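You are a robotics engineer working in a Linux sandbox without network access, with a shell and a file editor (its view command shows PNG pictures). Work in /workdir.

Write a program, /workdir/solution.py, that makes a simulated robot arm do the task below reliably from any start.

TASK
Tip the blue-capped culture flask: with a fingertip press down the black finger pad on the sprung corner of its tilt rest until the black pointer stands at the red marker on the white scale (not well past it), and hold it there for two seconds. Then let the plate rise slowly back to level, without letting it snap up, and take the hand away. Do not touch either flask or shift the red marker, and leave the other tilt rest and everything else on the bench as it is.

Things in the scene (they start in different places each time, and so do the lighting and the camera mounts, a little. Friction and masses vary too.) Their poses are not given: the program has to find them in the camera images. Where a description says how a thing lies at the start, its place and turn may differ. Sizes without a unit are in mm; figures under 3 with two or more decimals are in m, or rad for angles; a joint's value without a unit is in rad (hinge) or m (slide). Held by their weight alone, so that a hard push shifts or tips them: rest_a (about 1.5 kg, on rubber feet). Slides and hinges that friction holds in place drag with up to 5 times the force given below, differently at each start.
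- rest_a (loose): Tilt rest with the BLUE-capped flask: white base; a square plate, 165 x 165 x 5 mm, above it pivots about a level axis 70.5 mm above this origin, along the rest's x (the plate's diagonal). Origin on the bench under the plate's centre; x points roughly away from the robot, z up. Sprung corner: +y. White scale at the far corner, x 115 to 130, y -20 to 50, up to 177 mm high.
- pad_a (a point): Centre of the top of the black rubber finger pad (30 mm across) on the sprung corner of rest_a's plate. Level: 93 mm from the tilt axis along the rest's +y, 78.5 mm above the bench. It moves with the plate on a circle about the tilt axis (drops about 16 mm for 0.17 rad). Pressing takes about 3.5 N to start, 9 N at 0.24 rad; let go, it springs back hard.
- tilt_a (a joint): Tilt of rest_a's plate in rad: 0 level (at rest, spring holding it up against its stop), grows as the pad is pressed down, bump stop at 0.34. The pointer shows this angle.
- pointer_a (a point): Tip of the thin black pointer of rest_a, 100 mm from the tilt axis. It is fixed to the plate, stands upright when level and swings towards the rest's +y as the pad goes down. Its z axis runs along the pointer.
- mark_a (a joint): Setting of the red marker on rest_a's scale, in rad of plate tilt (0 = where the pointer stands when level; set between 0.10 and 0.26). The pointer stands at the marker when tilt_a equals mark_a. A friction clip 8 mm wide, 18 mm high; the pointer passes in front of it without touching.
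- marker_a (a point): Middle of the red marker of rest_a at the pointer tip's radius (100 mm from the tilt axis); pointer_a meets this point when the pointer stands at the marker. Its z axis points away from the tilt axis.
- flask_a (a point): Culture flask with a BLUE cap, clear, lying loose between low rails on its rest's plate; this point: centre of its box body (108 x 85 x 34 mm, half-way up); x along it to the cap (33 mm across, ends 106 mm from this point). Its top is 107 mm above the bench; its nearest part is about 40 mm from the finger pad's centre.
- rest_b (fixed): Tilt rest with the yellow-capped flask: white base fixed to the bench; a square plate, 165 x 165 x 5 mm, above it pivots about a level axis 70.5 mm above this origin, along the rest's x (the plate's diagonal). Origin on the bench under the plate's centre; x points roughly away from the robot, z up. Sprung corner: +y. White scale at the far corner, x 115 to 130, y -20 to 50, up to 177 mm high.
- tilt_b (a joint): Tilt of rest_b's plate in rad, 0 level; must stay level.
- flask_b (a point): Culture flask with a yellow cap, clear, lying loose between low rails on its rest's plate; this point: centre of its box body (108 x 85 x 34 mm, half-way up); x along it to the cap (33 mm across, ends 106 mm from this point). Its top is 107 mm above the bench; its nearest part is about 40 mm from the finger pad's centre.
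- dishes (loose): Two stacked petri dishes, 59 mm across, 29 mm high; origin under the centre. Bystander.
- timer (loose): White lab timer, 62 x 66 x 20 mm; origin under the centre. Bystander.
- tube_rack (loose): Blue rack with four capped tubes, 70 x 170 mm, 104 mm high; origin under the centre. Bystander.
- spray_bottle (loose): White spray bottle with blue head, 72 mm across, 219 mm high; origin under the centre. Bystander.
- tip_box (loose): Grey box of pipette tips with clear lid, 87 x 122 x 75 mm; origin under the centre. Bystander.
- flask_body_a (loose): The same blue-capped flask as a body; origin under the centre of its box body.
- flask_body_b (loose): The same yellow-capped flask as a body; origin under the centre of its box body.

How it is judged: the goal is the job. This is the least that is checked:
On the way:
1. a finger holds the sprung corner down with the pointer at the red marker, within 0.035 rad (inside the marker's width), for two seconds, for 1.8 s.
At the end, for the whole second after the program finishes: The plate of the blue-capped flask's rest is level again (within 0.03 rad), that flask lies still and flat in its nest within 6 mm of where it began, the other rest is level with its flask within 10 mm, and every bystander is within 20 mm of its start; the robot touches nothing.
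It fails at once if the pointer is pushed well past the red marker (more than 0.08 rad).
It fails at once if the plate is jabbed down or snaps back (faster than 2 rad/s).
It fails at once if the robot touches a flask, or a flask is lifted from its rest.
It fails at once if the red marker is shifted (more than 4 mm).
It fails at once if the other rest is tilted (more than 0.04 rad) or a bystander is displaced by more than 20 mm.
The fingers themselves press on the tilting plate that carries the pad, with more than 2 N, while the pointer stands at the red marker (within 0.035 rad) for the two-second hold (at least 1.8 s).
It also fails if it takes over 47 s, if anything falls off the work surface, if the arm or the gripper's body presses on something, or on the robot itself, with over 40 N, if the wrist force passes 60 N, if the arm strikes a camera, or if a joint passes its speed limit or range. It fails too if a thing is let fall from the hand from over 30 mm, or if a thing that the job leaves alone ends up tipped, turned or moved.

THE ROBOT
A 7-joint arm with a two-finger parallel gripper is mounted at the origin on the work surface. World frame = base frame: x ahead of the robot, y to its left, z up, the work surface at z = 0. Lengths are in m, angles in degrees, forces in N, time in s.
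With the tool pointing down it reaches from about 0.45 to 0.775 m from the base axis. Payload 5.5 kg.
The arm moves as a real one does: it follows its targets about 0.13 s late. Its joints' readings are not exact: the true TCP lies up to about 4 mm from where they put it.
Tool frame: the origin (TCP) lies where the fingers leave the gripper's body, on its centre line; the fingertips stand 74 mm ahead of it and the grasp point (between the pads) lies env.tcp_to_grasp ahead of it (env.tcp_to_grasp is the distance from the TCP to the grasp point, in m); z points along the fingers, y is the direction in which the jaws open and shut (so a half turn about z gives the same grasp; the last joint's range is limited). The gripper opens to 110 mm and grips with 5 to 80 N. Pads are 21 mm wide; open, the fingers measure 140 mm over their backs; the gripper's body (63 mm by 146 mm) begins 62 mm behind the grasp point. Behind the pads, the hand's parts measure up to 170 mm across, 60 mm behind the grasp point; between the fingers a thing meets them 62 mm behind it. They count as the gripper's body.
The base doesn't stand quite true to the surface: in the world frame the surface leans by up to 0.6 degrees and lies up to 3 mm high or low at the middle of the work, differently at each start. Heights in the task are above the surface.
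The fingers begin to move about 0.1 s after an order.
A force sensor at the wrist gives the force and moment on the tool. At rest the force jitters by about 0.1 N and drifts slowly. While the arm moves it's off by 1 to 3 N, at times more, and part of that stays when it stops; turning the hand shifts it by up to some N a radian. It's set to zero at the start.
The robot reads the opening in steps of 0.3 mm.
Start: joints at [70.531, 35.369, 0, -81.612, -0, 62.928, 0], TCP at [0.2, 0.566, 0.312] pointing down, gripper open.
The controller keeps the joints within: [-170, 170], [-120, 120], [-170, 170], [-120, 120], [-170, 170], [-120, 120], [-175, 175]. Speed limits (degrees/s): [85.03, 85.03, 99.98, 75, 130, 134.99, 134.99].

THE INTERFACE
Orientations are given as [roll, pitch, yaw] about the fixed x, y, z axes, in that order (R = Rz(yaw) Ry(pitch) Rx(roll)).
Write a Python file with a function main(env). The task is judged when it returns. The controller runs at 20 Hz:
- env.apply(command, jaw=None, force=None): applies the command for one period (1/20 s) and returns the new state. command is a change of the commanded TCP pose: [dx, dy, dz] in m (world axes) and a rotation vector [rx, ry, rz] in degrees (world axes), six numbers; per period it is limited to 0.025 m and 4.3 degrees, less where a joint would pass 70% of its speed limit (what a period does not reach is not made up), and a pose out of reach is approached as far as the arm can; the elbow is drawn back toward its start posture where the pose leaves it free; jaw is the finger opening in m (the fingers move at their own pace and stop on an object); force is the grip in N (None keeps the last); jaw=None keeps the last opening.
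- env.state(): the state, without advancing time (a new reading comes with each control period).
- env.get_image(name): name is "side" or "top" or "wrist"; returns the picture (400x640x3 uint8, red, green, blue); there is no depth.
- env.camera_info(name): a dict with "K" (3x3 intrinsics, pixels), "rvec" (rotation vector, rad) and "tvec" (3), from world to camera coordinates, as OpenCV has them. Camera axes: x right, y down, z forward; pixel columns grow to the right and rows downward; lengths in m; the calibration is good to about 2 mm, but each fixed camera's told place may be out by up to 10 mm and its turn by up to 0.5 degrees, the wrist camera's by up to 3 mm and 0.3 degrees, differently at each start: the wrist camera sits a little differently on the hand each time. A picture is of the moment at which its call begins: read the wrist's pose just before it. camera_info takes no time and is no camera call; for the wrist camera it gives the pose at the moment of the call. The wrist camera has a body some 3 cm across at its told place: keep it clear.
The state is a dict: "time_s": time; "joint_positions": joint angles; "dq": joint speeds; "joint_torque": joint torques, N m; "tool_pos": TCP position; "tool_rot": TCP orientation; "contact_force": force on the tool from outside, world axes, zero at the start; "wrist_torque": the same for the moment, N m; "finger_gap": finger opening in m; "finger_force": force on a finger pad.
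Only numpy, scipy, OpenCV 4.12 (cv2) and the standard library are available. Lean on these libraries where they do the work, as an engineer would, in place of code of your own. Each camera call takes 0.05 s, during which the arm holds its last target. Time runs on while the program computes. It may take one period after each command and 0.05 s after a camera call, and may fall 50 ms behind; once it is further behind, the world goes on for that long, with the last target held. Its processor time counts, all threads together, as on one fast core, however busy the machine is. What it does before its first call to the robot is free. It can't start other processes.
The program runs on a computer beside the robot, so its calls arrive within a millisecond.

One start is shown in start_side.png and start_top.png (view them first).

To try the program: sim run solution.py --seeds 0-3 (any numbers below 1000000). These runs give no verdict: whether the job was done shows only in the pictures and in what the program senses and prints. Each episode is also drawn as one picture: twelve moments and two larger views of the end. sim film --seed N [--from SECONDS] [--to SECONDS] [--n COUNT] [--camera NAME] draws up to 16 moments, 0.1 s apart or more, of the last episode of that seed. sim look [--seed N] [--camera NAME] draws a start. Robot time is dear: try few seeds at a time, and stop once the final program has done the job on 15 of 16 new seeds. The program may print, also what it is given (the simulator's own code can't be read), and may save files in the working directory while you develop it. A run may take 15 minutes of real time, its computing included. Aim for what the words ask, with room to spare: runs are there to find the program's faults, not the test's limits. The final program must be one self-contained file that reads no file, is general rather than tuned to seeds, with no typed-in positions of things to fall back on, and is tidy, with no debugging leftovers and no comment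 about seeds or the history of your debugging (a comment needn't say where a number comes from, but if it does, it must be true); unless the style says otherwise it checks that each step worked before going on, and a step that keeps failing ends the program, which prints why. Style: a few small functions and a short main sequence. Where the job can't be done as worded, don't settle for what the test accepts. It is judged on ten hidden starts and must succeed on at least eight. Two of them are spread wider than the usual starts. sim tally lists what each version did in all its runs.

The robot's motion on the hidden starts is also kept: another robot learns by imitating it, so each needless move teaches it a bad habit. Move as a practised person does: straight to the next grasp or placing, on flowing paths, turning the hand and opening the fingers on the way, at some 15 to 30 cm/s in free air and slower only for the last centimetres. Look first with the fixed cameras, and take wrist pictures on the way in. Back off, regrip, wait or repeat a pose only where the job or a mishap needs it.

View /workdir/start_side.png

View /workdir/start_top.png

```bash
cd /workdir; ls -la; sim --help; sim run --help; sim look --help; sim film --help; python3 -V; nproc
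```

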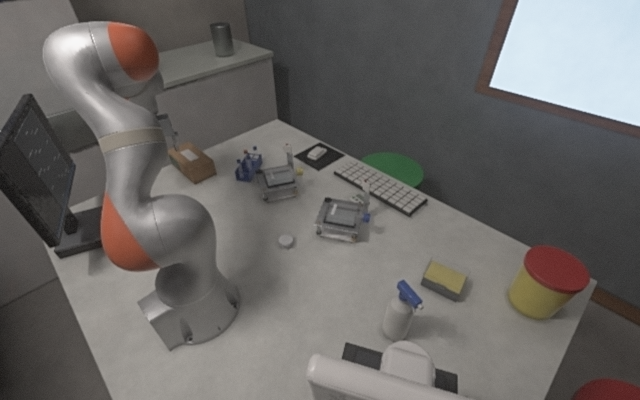

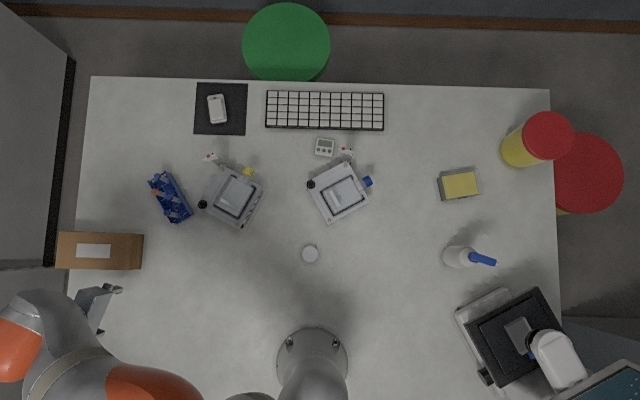

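```text
total 640
drwxr-xr-x  3 agent agent   4096 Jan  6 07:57 .
drwxr-xr-x 23 root  root    4096 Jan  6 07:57 ..
drwxr-xr-x  2 agent agent   4096 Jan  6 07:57 pics
-rw-r--r--  1 agent agent 313878 Jan  1  1970 start_side.png
-rw-r--r--  1 agent agent 326607 Jan  1  1970 start_top.png
usage: sim [-h] {run,look,film,tally} ...

positional arguments:
  {run,look,film,tally}

options:
  -h, --help            show this help message and exit
usage: sim run [-h] [--seeds SEEDS] [--film] program

positional arguments:
  program

options:
  -h, --help     show this help message and exit
  --seeds SEEDS
  --film
usage: sim look [-h] [--seed SEED] [--camera CAMERA]

options:
  -h, --help       show this help message and exit
  --seed SEED
  --camera CAMERA
usage: sim film [-h] [--seed SEED] [--from START] [--to STOP] [--n N]
                [--camera CAMERA]

options:
  -h, --help       show this help message and exit
  --seed SEED
  --from START
  --to STOP
  --n N
  --camera CAMERA
Python 3.13.15
4
```

```bash
cd /workdir; mkdir -p d; cat > probe.py <<'E'
import numpy as np, cv2, pickle, time
def main(env):
    s=env.state(); print(s, env.tcp_to_grasp)
    d={}
    for n in ("top","side","wrist"):
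        d[n]=(env.get_image(n),env.camera_info(n)); 
        R=cv2.Rodrigues(np.array(d[n][1]['rvec'],float))[0]
        print(n,d[n][1],-R.T@np.array(d[n][1]['tvec']),R)
    pickle.dump(d,open('d/p_%d.pkl'%(time.time()*1000),'wb'))
E
sim run probe.py --seeds 0; ls d pics; for s in 1 2 3 4 5 6; do sim look --seed $s --camera top; done; sim tally
```

```text
seed 0: ran (1.45 s)
  peaks (forces smoothed over 0.04 s; joint_speed as a share of its limit): {'wrist_N': 0.03, 'joint_speed': 0.0}
  printed:
    {'time_s': 0.0, 'joint_positions': array([ 7.05310471e+01,  3.53686626e+01,  1.26079599e-04, -8.16120608e+01,
           -3.99812567e-06,  6.29277389e+01,  1.15474013e-04]), 'dq': array([-0.06768425, -0.02508165, -0.06236451,  0.00633855,  0.02098475,
            0.14162347, -0.00056186]), 'joint_torque': array([-2.03766810e-01, -6.03005516e+01, -6.08370905e-01,  2.46080094e+01,
           -6.64340499e-01,  1.66573482e-02,  6.87385309e-02]), 'tool_pos': array([0.19994629, 0.56560811, 0.31151068]), 'tool_rot': array([ 1.79999930e+02,  9.15376514e-02, -1.09468964e+02]), 'contact_force': array([0., 0., 0.]), 'wrist_torque': array([-0.00304669, -0.00197071, -0.00458271]), 'finger_force': 0.0, 'finger_gap': 0.110554} 0.0615
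    top {'K': array([[356.05750379,   0.        , 316.43396004],
           [  0.        , 356.05750379, 205.70732688],
           [  0.        ,   0.        ,   1.        ]]), 'rvec': array([ 2.13642389, -2.15885693,  0.14637223]), 'tvec': array([-0.00224466,  0.54792988,  1.19096071])} [ 0.37712401 -0.01107412  1.25549769] [[-0.0101675  -0.9999404  -0.00397802]
     [-0.99025216  0.01062149 -0.1388807 ]
     [ 0.13891467  0.00252717 -0.99030113]]
    side {'K': array([[321.63373636,   0.        , 314.21525517],
           [  0.        , 321.63373636, 203.02022836],
           [  0.        ,   0.        ,   1.        ]]), 'rvec': array([ 2.14175091, -0.86556189,  0.39794006]), 'tvec': array([-0.38799092,  0.32758991,  0.98737399])} [-0.09397423 -0.65700361  0.89009808] [[ 0.71946143 -0.69453194 -0.00079569]
     [-0.45155441 -0.4668914  -0.76033613]
     [ 0.52770623  0.54739182 -0.64952932]]
    wrist {'K': array([[434.10939981,   0.        , 320.46542062],
           [  0.        , 434.10939981, 198.06337456],
           [  0.        ,   0.        ,   1.        ]]), 'rvec': array([-2.80512618,  0.4812088 ,  0.07193298]), 'tvec': array([-0.02380102,  0.53587859,  0.55716209])} [0.24763648 0.6296347  0.37469757] [[ 9.42844176e-01 -3.33233750e-01  3.57474487e-04]
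     [-3.18562207e-01 -9.01016994e-01  2.94425706e-01]
     [-9.77904914e-02 -2.77711440e-01 -9.55674304e-01]]
1 run
d:
p_1799222307946.pkl

pics:
picture: /workdir/pics/look_1.png
picture: /workdir/pics/look_2.png
picture: /workdir/pics/look_3.png
picture: /workdir/pics/look_4.png
picture: /workdir/pics/look_5.png
picture: /workdir/pics/look_6.png
version 1, probe.py: 1 runs, on seeds 0; peak wrist force 0 N, highest fall 0 mm, largest shift of a thing to be left alone 0 mm
The program as it stands hasn't run.
```

```bash
cd /workdir; python3 -c "
import cv2,numpy as np
im=[cv2.imread(f'pics/look_{s}.png') for s in range(1,7)]
print(im[0].shape)
cv2.imwrite('d/m.png',np.vstack([np.hstack(im[i:i+2]) for i in (0,2,4)]))
a=cv2.imread('start_top.png')[120:250,180:400]
cv2.imwrite('d/z.png',cv2.resize(a,None,fx=6,fy=6,interpolation=cv2.INTER_CUBIC))
"
```

View /workdir/d/m.png

View /workdir/d/z.png

```text
(400, 640, 3)
```

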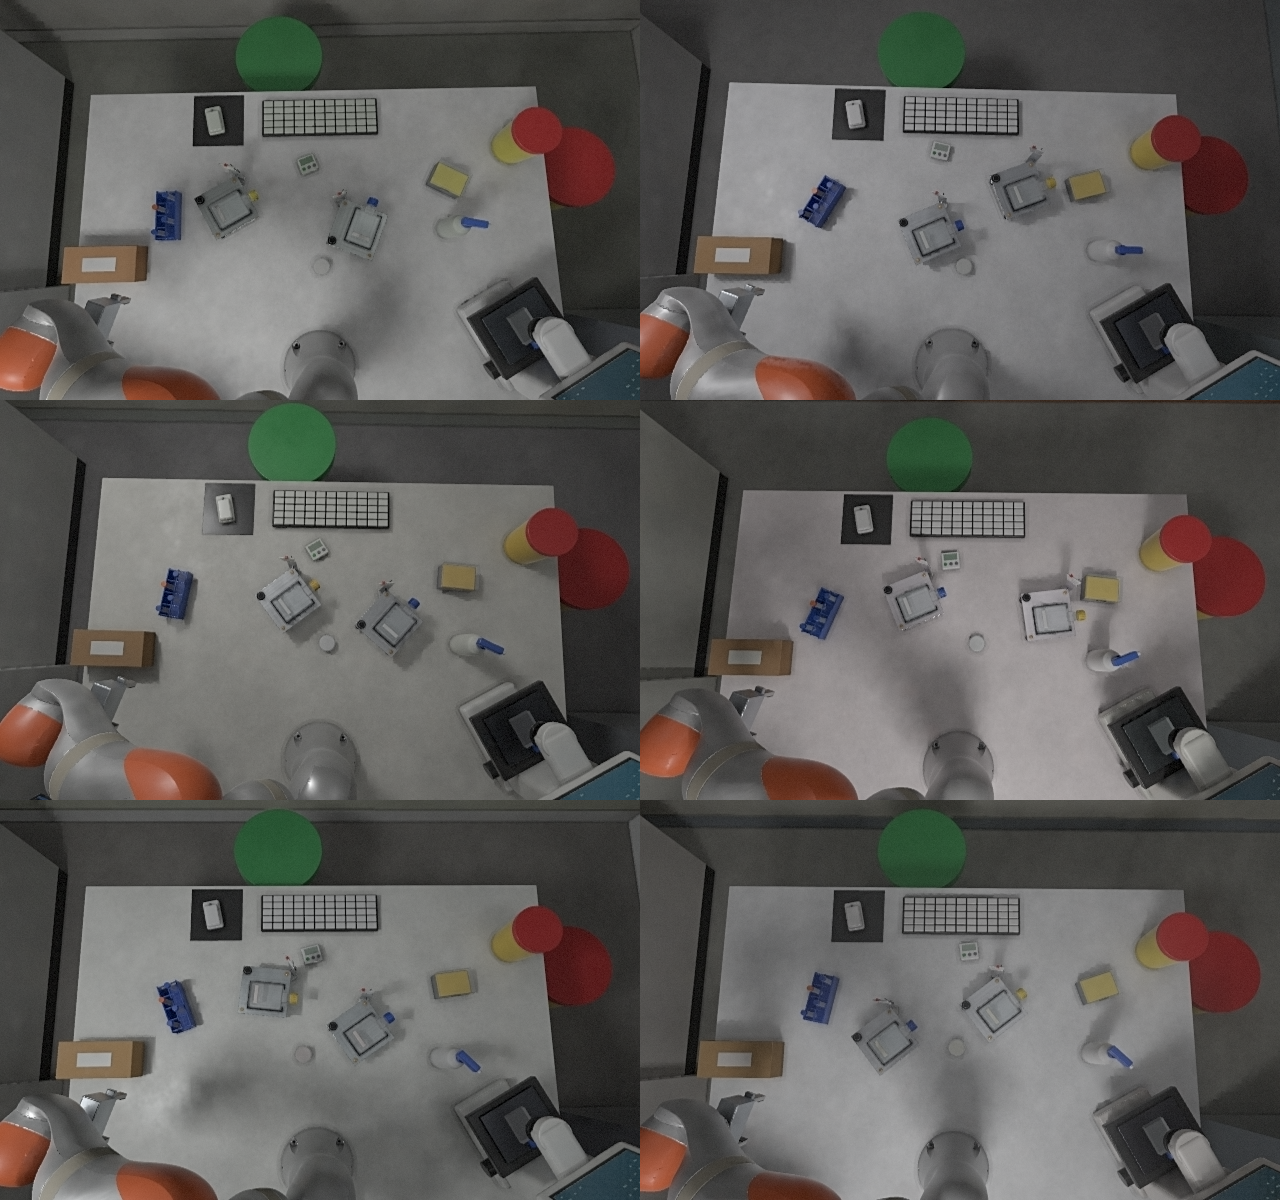

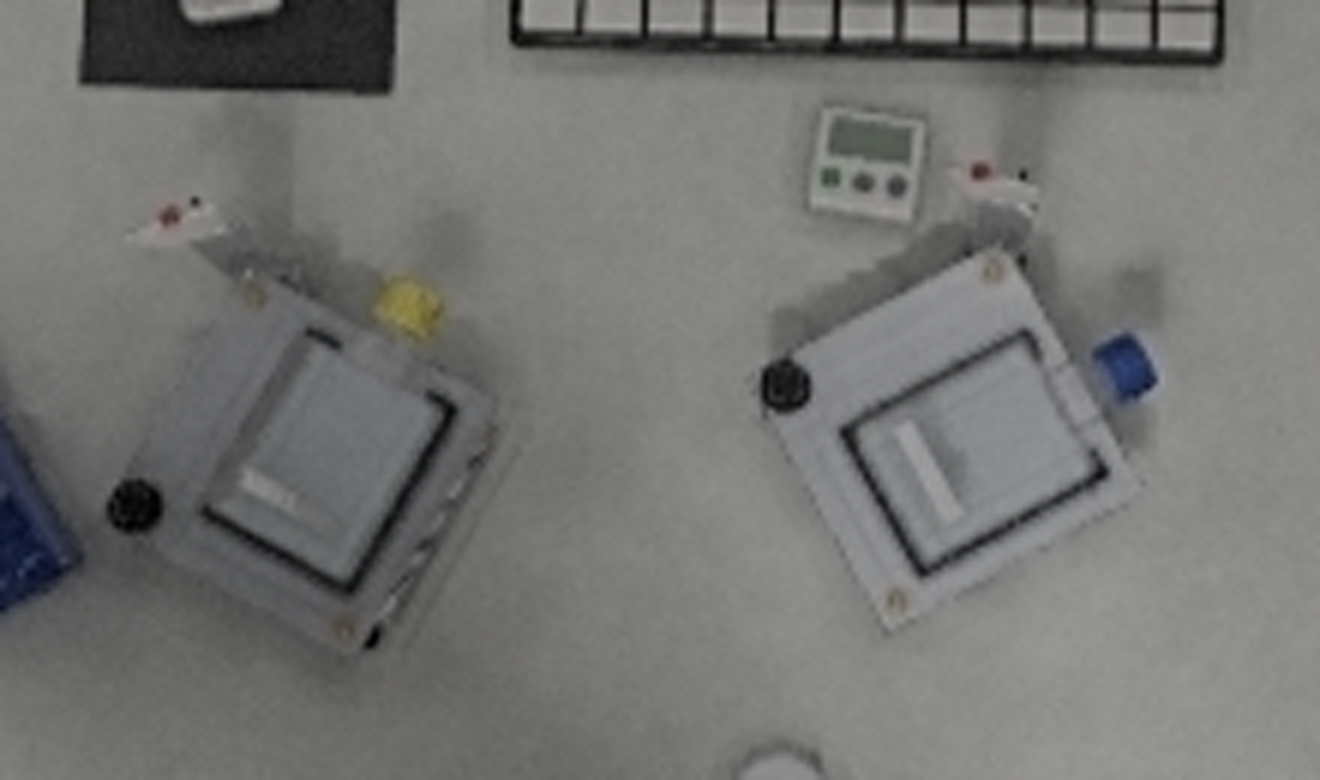

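```bash
cd /workdir; for s in $(seq 7 40); do sim look --seed $s --camera top >/dev/null; done; sim look --seed 0 --camera wrist; sim look --seed 0 --camera foo; python3 -c "
import cv2,numpy as np,pickle,glob
d=pickle.load(open(glob.glob('d/p_*')[0],'rb'))
cv2.imwrite('d/w.png',np.hstack([d['wrist'][0][...,::-1],d['top'][0][...,::-1]]))
im=[cv2.imread(f'pics/look_{s}.png')[120:300,130:510] for s in range(7,39)]
cv2.imwrite('d/m.png',np.vstack([np.hstack(im[i:i+4]) for i in range(0,32,4)]))
"
```

View /workdir/d/m.png

View /workdir/d/w.png

```text
picture: /workdir/pics/look_41.png
refused: cameras: side, top, wrist
```

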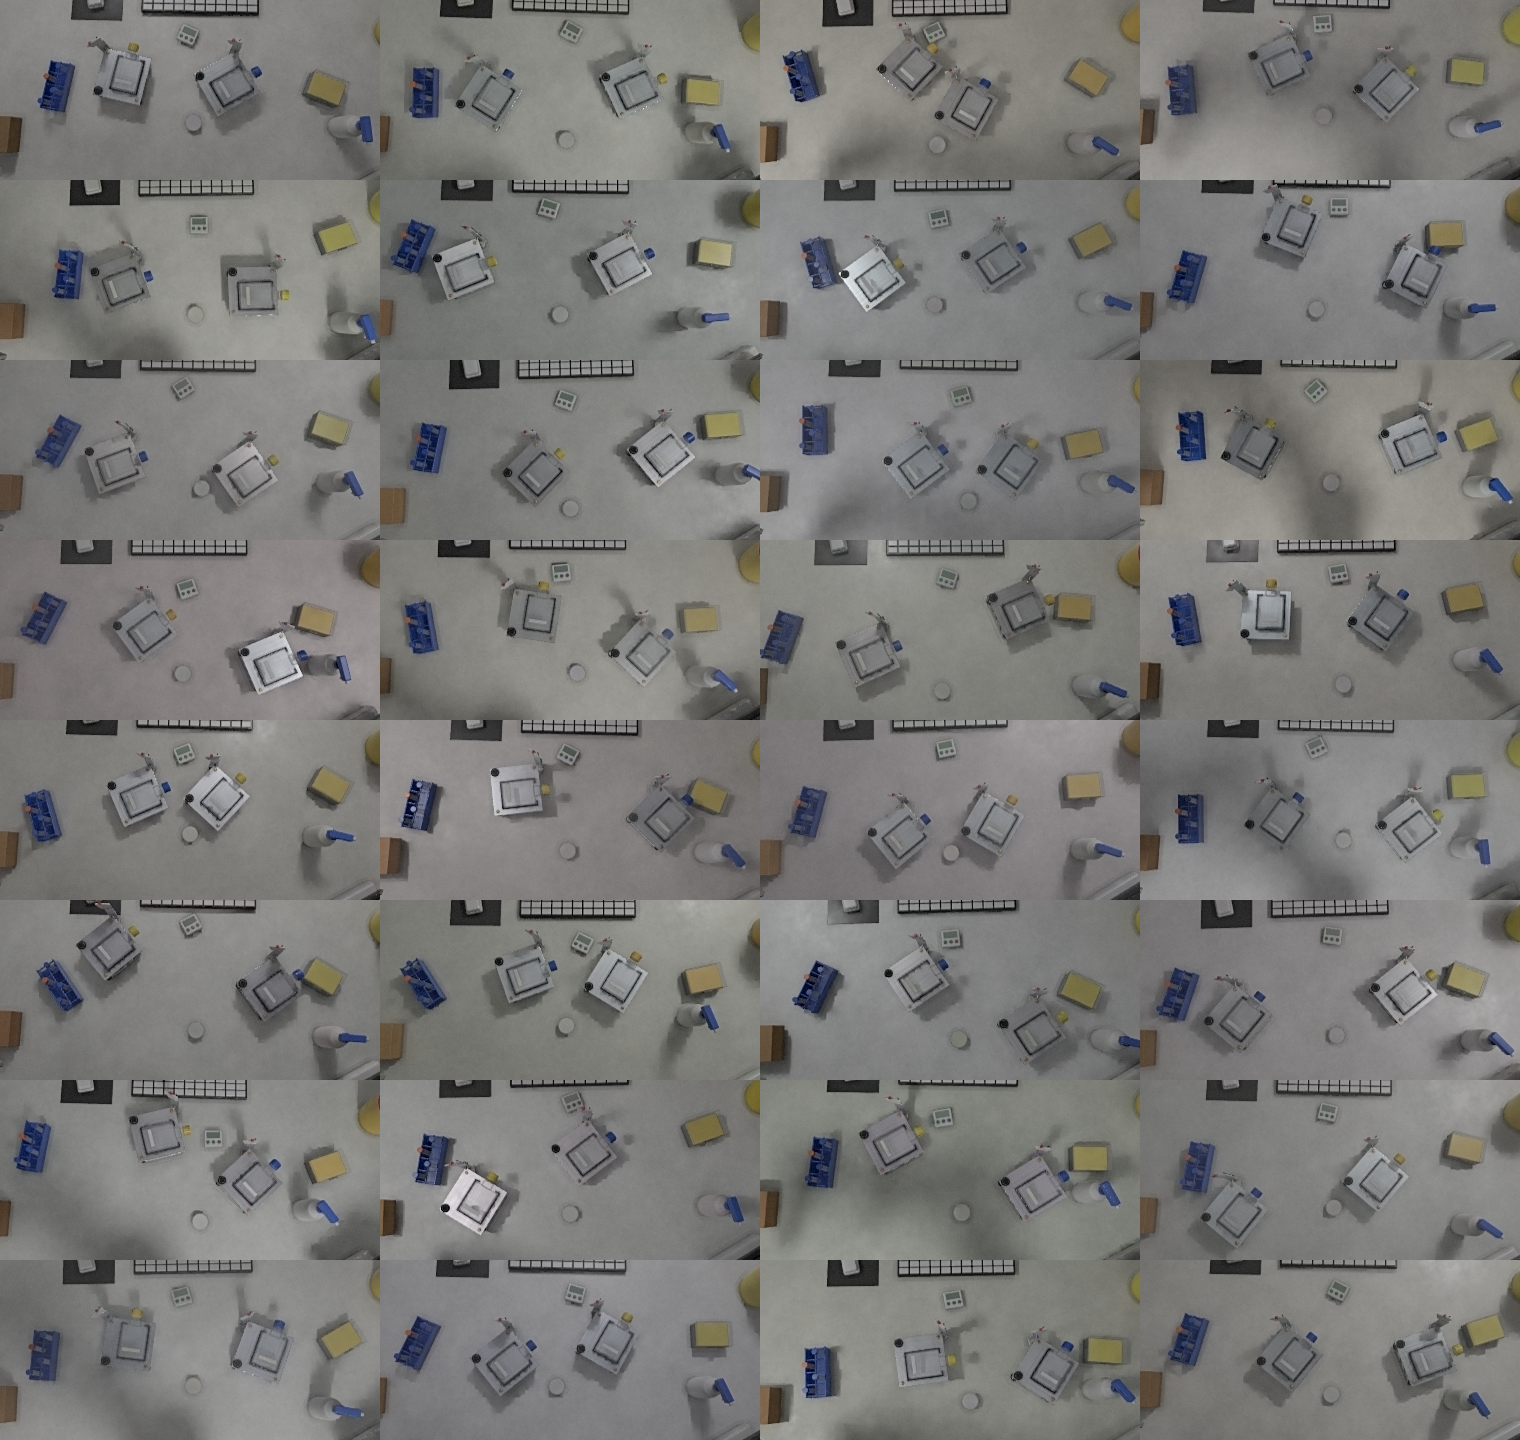

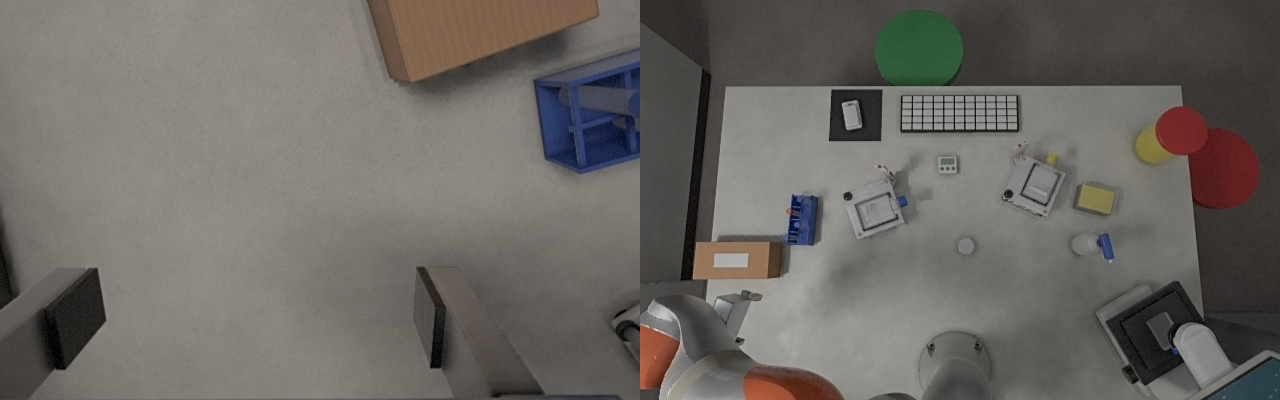

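```bash
cd /workdir; cat > survey.py <<'E'
import numpy as np, cv2, pickle, time
from scipy.spatial.transform import Rotation as Rot
def cam(i):
    R=cv2.Rodrigues(np.array(i['rvec'],float))[0]; return np.array(i['K']),R,-R.T@np.array(i['tvec'])
def onp(c,uv,z):
    K,R,C=c; d=R.T@np.linalg.solve(K,[*uv,1]); return C+d*(z-C[2])/d[2]
def blobs(m,lo,hi):
    n,l,s,c=cv2.connectedComponentsWithStats(m.astype(np.uint8)); return [c[i] for i in range(1,n) if lo<=s[i,4]<=hi]
def go(env,p,yaw,T):
    s=env.state(); p0=s['tool_pos']; r=(Rot.from_euler('xyz',[180,0,yaw],degrees=True)*Rot.from_euler('xyz',s['tool_rot'],degrees=True).inv()).as_rotvec(degrees=True)
    n=int(T*20); u=np.linspace(0,1,n+1); u=u**3*(10-15*u+6*u*u)
    for d in np.diff(u): env.apply([*((p-p0)*d),*(r*d)],jaw=0,force=20)
    for _ in range(8): env.apply([0]*6)
def main(env):
    im=env.get_image('top'); c=cam(env.camera_info('top')); f=im.astype(float)
    caps=[onp(c,b,.095) for b in blobs(f[...,2]-f[...,0]>35,30,150)]
    pads=[onp(c,b,.0785) for b in blobs(cv2.morphologyEx((f.max(2)<50).astype(np.uint8),cv2.MORPH_OPEN,np.ones((4,4))),30,120)]
    e,cap,pad=min(((abs(np.linalg.norm((a-b)[:2])-.191),a,b) for a in caps for b in pads),key=lambda t:t[0])
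    yaw=np.arctan2(*(cap-pad)[1::-1])-np.arctan2(-.18,.064); R=Rot.from_euler('z',yaw)
    print(e,cap,pad,np.degrees(yaw))
    out=[]
    for off,ty,T in [((0,.08,.25),-90,2),((0,0,.23),-90,1),((0,0,.23),-45,1.5),((0,0,.16),-45,1),((0,0,.16),0,1.5),((.07,-.07,.16),0,1.2),((.1,-.1,.2),-90,2.5),((.06,-.03,.17),-90,1),((0,0,.1),-90,1.2),((0,0,.03),-90,1)]:
        go(env,pad+R.apply(off)+[0,0,.074],np.degrees(yaw)+ty,T)
        s=env.state(); i=env.camera_info('wrist'); out.append((env.get_image('wrist'),i,s)); print(s['contact_force'],s['finger_gap'])
    pickle.dump((pad,yaw,out),open('d/survey.pkl','wb'))
E
sim run survey.py --seeds 0; python3 -c "
import cv2,numpy as np,pickle
p,y,o=pickle.load(open('d/survey.pkl','rb'))
im=[a[0][...,::-1] for a in o]
cv2.imwrite('d/m.png',np.vstack([np.hstack(im[i:i+2]) for i in range(0,10,2)]))
"
```

View /workdir/d/m.png

```text
seed 0: ran (19.75 s)
  peaks (forces smoothed over 0.04 s; joint_speed as a share of its limit): {'wrist_N': 3.33, 'joint_speed': 0.7}
  printed:
    0.7138066508318863 [0.55794041 0.17213185 0.095     ] [1.08812712 0.90532836 0.0785    ] -55.44444969040922
    [ 1.7736723  -0.39758656  0.00469407] 0.000334
    [ 4.26953262 -2.34813243  0.16613132] 0.000334
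    [-1.04930402  0.15569109  0.39709352] 0.000334
    [-1.28114828  0.26503476  0.25831027] 0.000334
    [-7.03901752 -1.87294005  0.18677803] 0.000334
    [-7.0953923  -1.87016686  0.0288225 ] 0.000334
    [ 4.26455459 -2.2494231   0.76721164] 0.000334
    [ 4.4690434  -2.42903073  0.47335272] 0.000334
    [ 4.47929885 -2.41141854  0.50877586] 0.000334
    [ 4.57977405 -2.3697257   0.47769688] 0.000334
seed 0 drawn, picture: /workdir/pics/film_2_0.png
1 run
```

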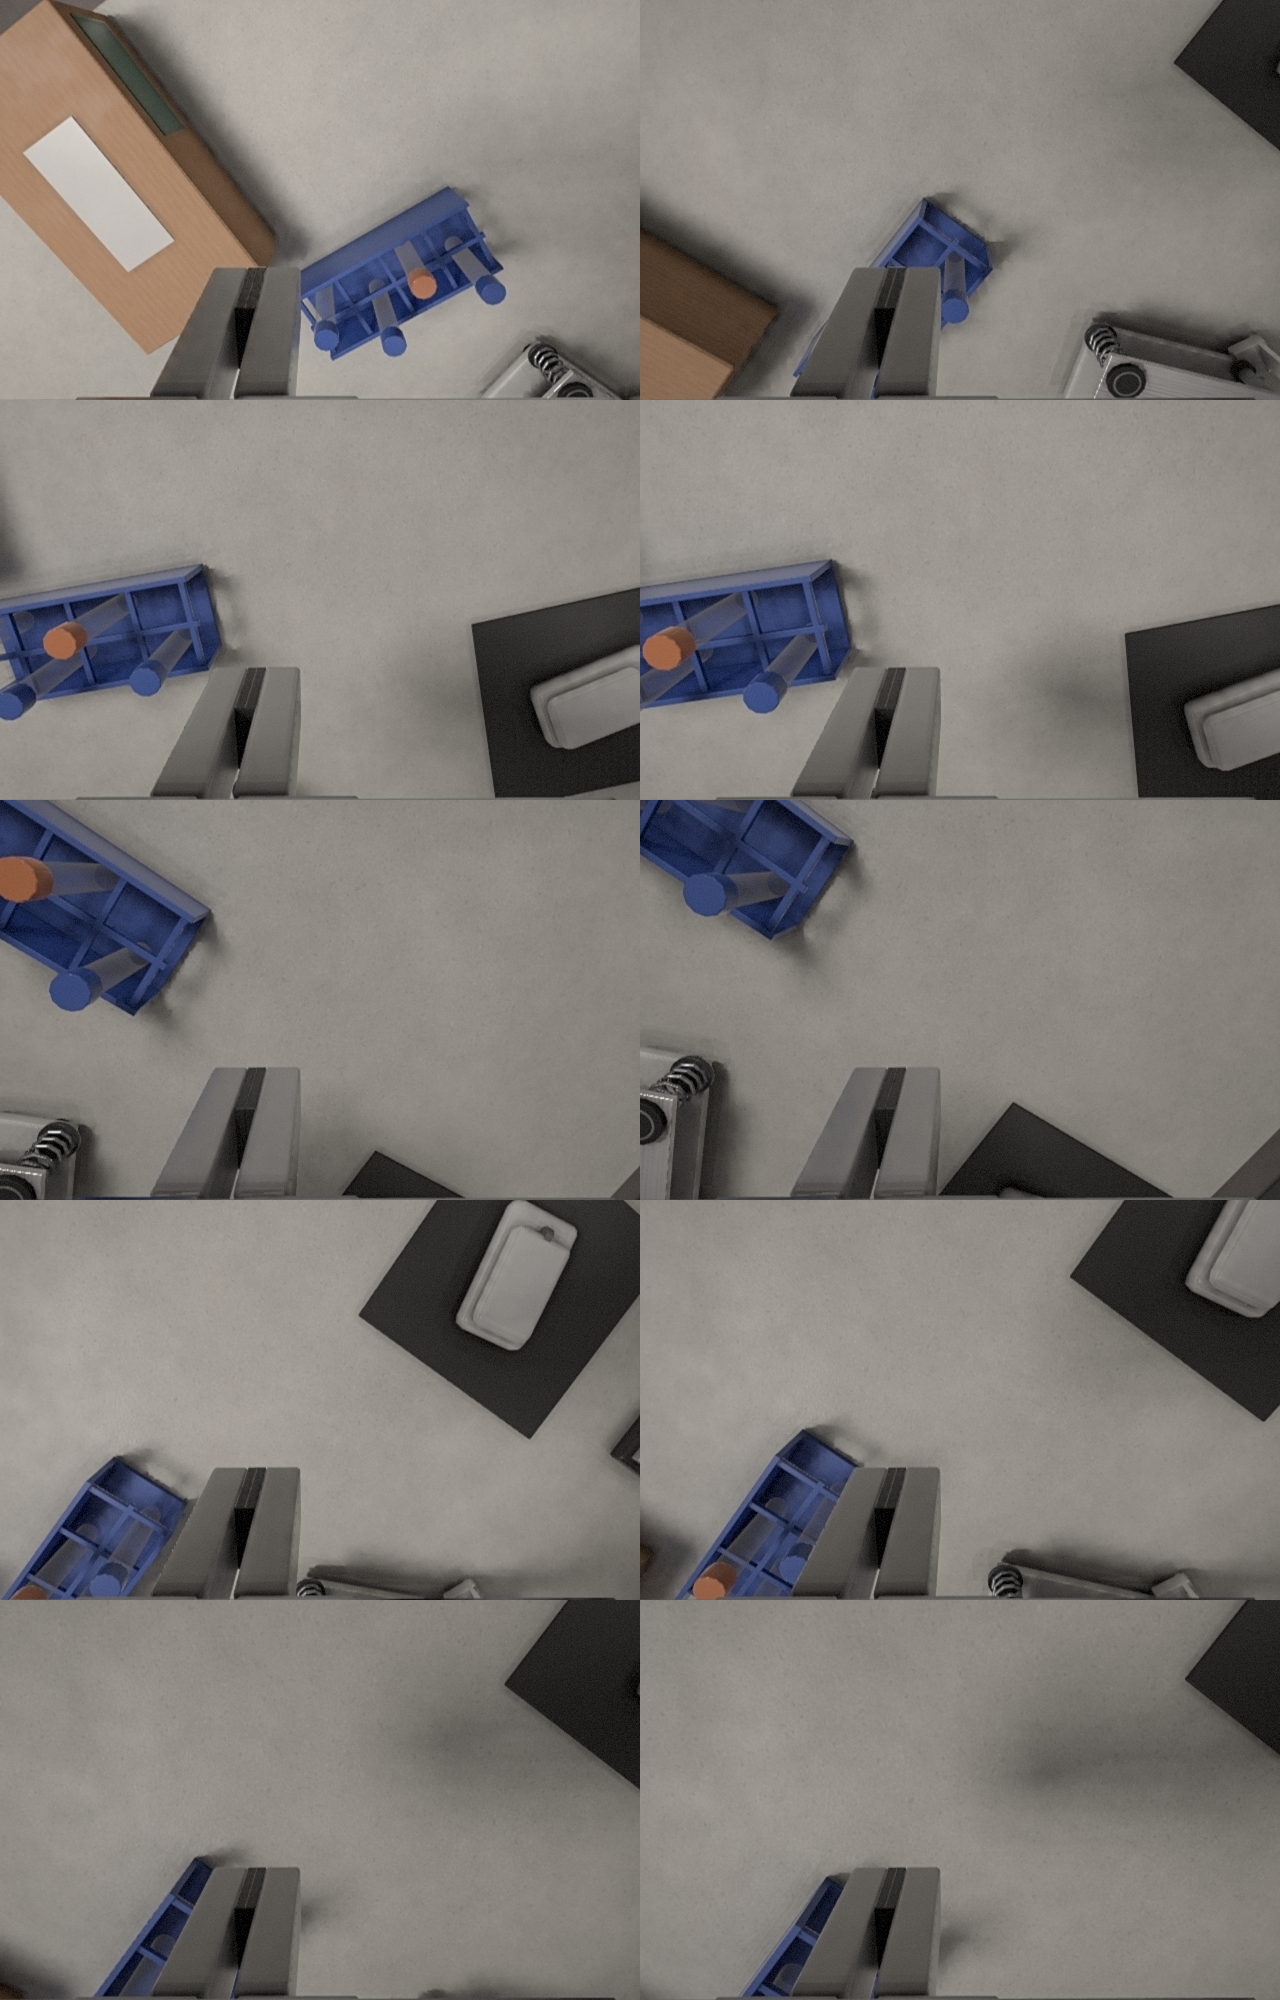

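```bash
cd /workdir; cat > top.py <<'E'
import numpy as np, cv2
from scipy import ndimage
from scipy.spatial.transform import Rotation as Rot
PAD=np.array([0,.093,.0785]); CAP=np.array([.064,-.087,.092])
RAIL=np.array([[.067,-.0305,.078],[-.0115,.052,.078],[-.076,-.009,.078],[.0064,-.091,.078]])
class View:
    def __init__(s,img,i):
        s.rgb=img.astype(np.float32); s.K=np.array(i['K']); s.R=cv2.Rodrigues(np.array(i['rvec'],float))[0]; s.eye=-s.R.T@np.array(i['tvec'])
    def project(s,p):
        q=(p-s.eye)@(s.K@s.R).T; return q[...,:2]/q[...,2:]
    def on_level(s,uv,z):
        d=s.R.T@np.linalg.solve(s.K,[*uv,1]); return s.eye+d*(z-s.eye[2])/d[2]
    def sample(s,im,p):
        uv=s.project(p); return ndimage.map_coordinates(im,[uv[...,1],uv[...,0]],order=1)
def find(v):
    r,g,b=cv2.split(cv2.GaussianBlur(v.rgb,(0,0),.7))
    blue=((b-np.maximum(r,g))>.2*b+5).astype(np.uint8)
    n,l,st,c=cv2.connectedComponentsWithStats(blue)
    grey=v.rgb.max(2); dark=1-grey/np.maximum(cv2.morphologyEx(grey,cv2.MORPH_CLOSE,np.ones((15,15))),1)
    a=np.linspace(0,2*np.pi,12,endpoint=False); ring=np.c_[np.cos(a),np.sin(a),0*a]
    rails=np.vstack([np.linspace(p,q,12) for p,q in zip(RAIL,RAIL[1:])])
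    inner=rails+(RAIL.mean(0)-rails)*.25
    pts=np.vstack([PAD+.01*ring,PAD+.024*ring,rails,inner])-CAP
    w=np.r_[[1/12]*12,[-1/12]*12,[1/36]*36,[-1/36]*36]
    sh=np.array([(x,y,0) for x in np.arange(-4,5)*.003 for y in np.arange(-4,5)*.003])
    yaws=np.radians(np.arange(-90,90,1.5)); T=np.array([Rot.from_euler('z',y).apply(pts) for y in yaws])
    res=[]
    for i in range(1,n):
        cap=v.on_level(c[i],CAP[2])
        if not 25<=st[i,4]<=400 or not .3<np.hypot(*cap[:2])<.95: continue
        s=v.sample(dark,cap+sh[:,None,None]+T)@w
        j,k=np.unravel_index(s.argmax(),s.shape)
        res.append((s.max(),cap+sh[j]-Rot.from_euler('z',yaws[k]).apply(CAP),yaws[k],sh[j],st[i,4]))
    return sorted(res,key=lambda t:-t[0])
if __name__=='__main__':
    import pickle,glob,time
    d=pickle.load(open(glob.glob('d/p_*')[0],'rb'))
    for s in range(1,41):
        t=time.time();r=find(View(cv2.imread(f'pics/look_{s}.png')[...,::-1],d['top'][1]))
        print(s,[round(x[0],2) for x in r],r[0][1].round(3),round(np.degrees(r[0][2])),r[0][3].round(3),r[0][4],round(time.time()-t,2))
E
python3 top.py
```

```text
1 [np.float64(1.2), np.float64(0.35), np.float64(0.22)] [ 0.464 -0.14   0.   ] 22 [ 0.003 -0.003  0.   ] 56 0.19
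2 [np.float64(1.13), np.float64(0.49), np.float64(0.37)] [0.452 0.086 0.   ] -22 [ 0.    -0.003  0.   ] 63 0.16
3 [np.float64(1.01), np.float64(0.43), np.float64(0.29)] [ 0.481 -0.247  0.   ] 2 [ 0.    -0.003  0.   ] 53 0.15
4 [np.float64(1.0), np.float64(0.34), np.float64(0.24)] [0.561 0.141 0.   ] -24 [-0.003 -0.006  0.   ] 45 0.16
5 [np.float64(1.14), np.float64(0.35), np.float64(0.35)] [ 0.455 -0.15   0.   ] -12 [ 0.    -0.003  0.   ] 70 0.15
6 [np.float64(0.86), np.float64(0.23)] [0.427 0.233 0.   ] -9 [ 0.    -0.003  0.   ] 38 0.11
7 [np.float64(1.15), np.float64(0.32), np.float64(0.32)] [ 0.55  -0.139  0.   ] -15 [0.003 0.    0.   ] 62 0.15
8 [np.float64(1.04), np.float64(0.37)] [0.502 0.257 0.   ] 10 [-0.003 -0.003  0.   ] 44 0.11
9 [np.float64(1.11), np.float64(0.35), np.float64(0.33)] [ 0.468 -0.07   0.   ] 15 [ 0.003 -0.003  0.   ] 55 0.17
10 [np.float64(0.95), np.float64(0.27)] [0.616 0.156 0.   ] -21 [ 0.    -0.003  0.   ] 45 0.1
11 [np.float64(0.91), np.float64(0.25)] [0.487 0.219 0.   ] -26 [ 0.    -0.006  0.   ] 53 0.1
12 [np.float64(1.06), np.float64(0.33)] [ 0.546 -0.184  0.   ] -18 [ 0.    -0.003  0.   ] 57 0.1
13 [np.float64(0.97), np.float64(0.25)] [ 0.559 -0.161  0.   ] -14 [ 0.    -0.003  0.   ] 54 0.11
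14 [np.float64(1.06), np.float64(0.33)] [ 0.506 -0.301  0.   ] 16 [0.003 0.    0.   ] 63 0.11
15 [np.float64(0.95), np.float64(0.28)] [0.487 0.236 0.   ] -26 [ 0.    -0.006  0.   ] 46 0.1
16 [np.float64(0.99), np.float64(0.38)] [ 0.513 -0.319  0.   ] -7 [0. 0. 0.] 58 0.11
17 [np.float64(1.0), np.float64(0.2)] [0.479 0.098 0.   ] -9 [ 0.    -0.003  0.   ] 48 0.11
18 [np.float64(1.11), np.float64(0.47), np.float64(0.35)] [ 0.544 -0.286  0.   ] -24 [ 0.    -0.003  0.   ] 70 0.15
19 [np.float64(0.97), np.float64(0.29)] [ 0.416 -0.282  0.   ] -24 [ 0.    -0.003  0.   ] 63 0.11
20 [np.float64(0.38)] [ 0.262 -0.52   0.   ] 60 [0.012 0.009 0.   ] 181 0.06
21 [np.float64(0.35)] [ 0.233 -0.533  0.   ] 57 [0.012 0.012 0.   ] 174 0.06
22 [np.float64(1.03), np.float64(0.28), np.float64(0.24)] [ 0.566 -0.187  0.   ] 6 [-0.006 -0.003  0.   ] 61 0.15
23 [np.float64(1.13), np.float64(0.39), np.float64(0.32)] [0.579 0.162 0.   ] -22 [ 0.    -0.003  0.   ] 54 0.15
24 [np.float64(0.81), np.float64(0.46), np.float64(0.28), np.float64(0.13), np.float64(0.11)] [ 0.499 -0.319  0.   ] -2 [0.003 0.    0.   ] 59 0.23
25 [np.float64(0.86), np.float64(0.32)] [0.447 0.15  0.   ] -6 [ 0.003 -0.006  0.   ] 41 0.11
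26 [np.float64(1.03), np.float64(0.3)] [0.496 0.159 0.   ] 7 [ 0.    -0.006  0.   ] 43 0.11
27 [np.float64(1.05), np.float64(0.5), np.float64(0.37)] [ 0.53  -0.284  0.   ] -10 [ 0.003 -0.003  0.   ] 59 0.18
28 [np.float64(1.17), np.float64(0.07)] [0.588 0.139 0.   ] -26 [ 0.    -0.006  0.   ] 45 0.1
29 [np.float64(1.23), np.float64(0.36), np.float64(0.3)] [0.568 0.098 0.   ] -12 [ 0.    -0.003  0.   ] 55 0.14
30 [np.float64(0.9), np.float64(0.32), np.float64(0.27)] [0.437 0.292 0.   ] 4 [ 0.    -0.003  0.   ] 48 0.14
31 [np.float64(1.01), np.float64(0.31), np.float64(0.26)] [ 0.486 -0.214  0.   ] -4 [ 0.    -0.006  0.   ] 64 0.14
32 [np.float64(1.18), np.float64(0.5), np.float64(0.37)] [ 0.587 -0.063  0.   ] -9 [ 0.    -0.003  0.   ] 59 0.15
33 [np.float64(1.01), np.float64(0.35), np.float64(0.3)] [ 0.463 -0.288  0.   ] -15 [0.    0.003 0.   ] 74 0.15
34 [np.float64(0.87), np.float64(0.34)] [0.385 0.3   0.   ] 6 [ 0.003 -0.003  0.   ] 46 0.11
35 [np.float64(0.8), np.float64(0.26)] [ 0.516 -0.26   0.   ] 24 [0.    0.003 0.   ] 49 0.1
36 [np.float64(0.98), np.float64(0.32)] [0.49  0.203 0.   ] -6 [0. 0. 0.] 51 0.1
37 [np.float64(1.11), np.float64(0.39), np.float64(0.34)] [ 0.456 -0.332  0.   ] 10 [0. 0. 0.] 66 0.14
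38 [np.float64(0.98), np.float64(0.3)] [0.5  0.12 0.  ] 4 [ 0.    -0.003  0.   ] 42 0.1
39 [np.float64(1.16), np.float64(0.41), np.float64(0.35)] [ 0.459 -0.121  0.   ] -9 [ 0.006 -0.003  0.   ] 60 0.14
40 [np.float64(1.01), np.float64(0.35), np.float64(0.23)] [ 0.517 -0.236  0.   ] -22 [ 0.    -0.003  0.   ] 53 0.15
```

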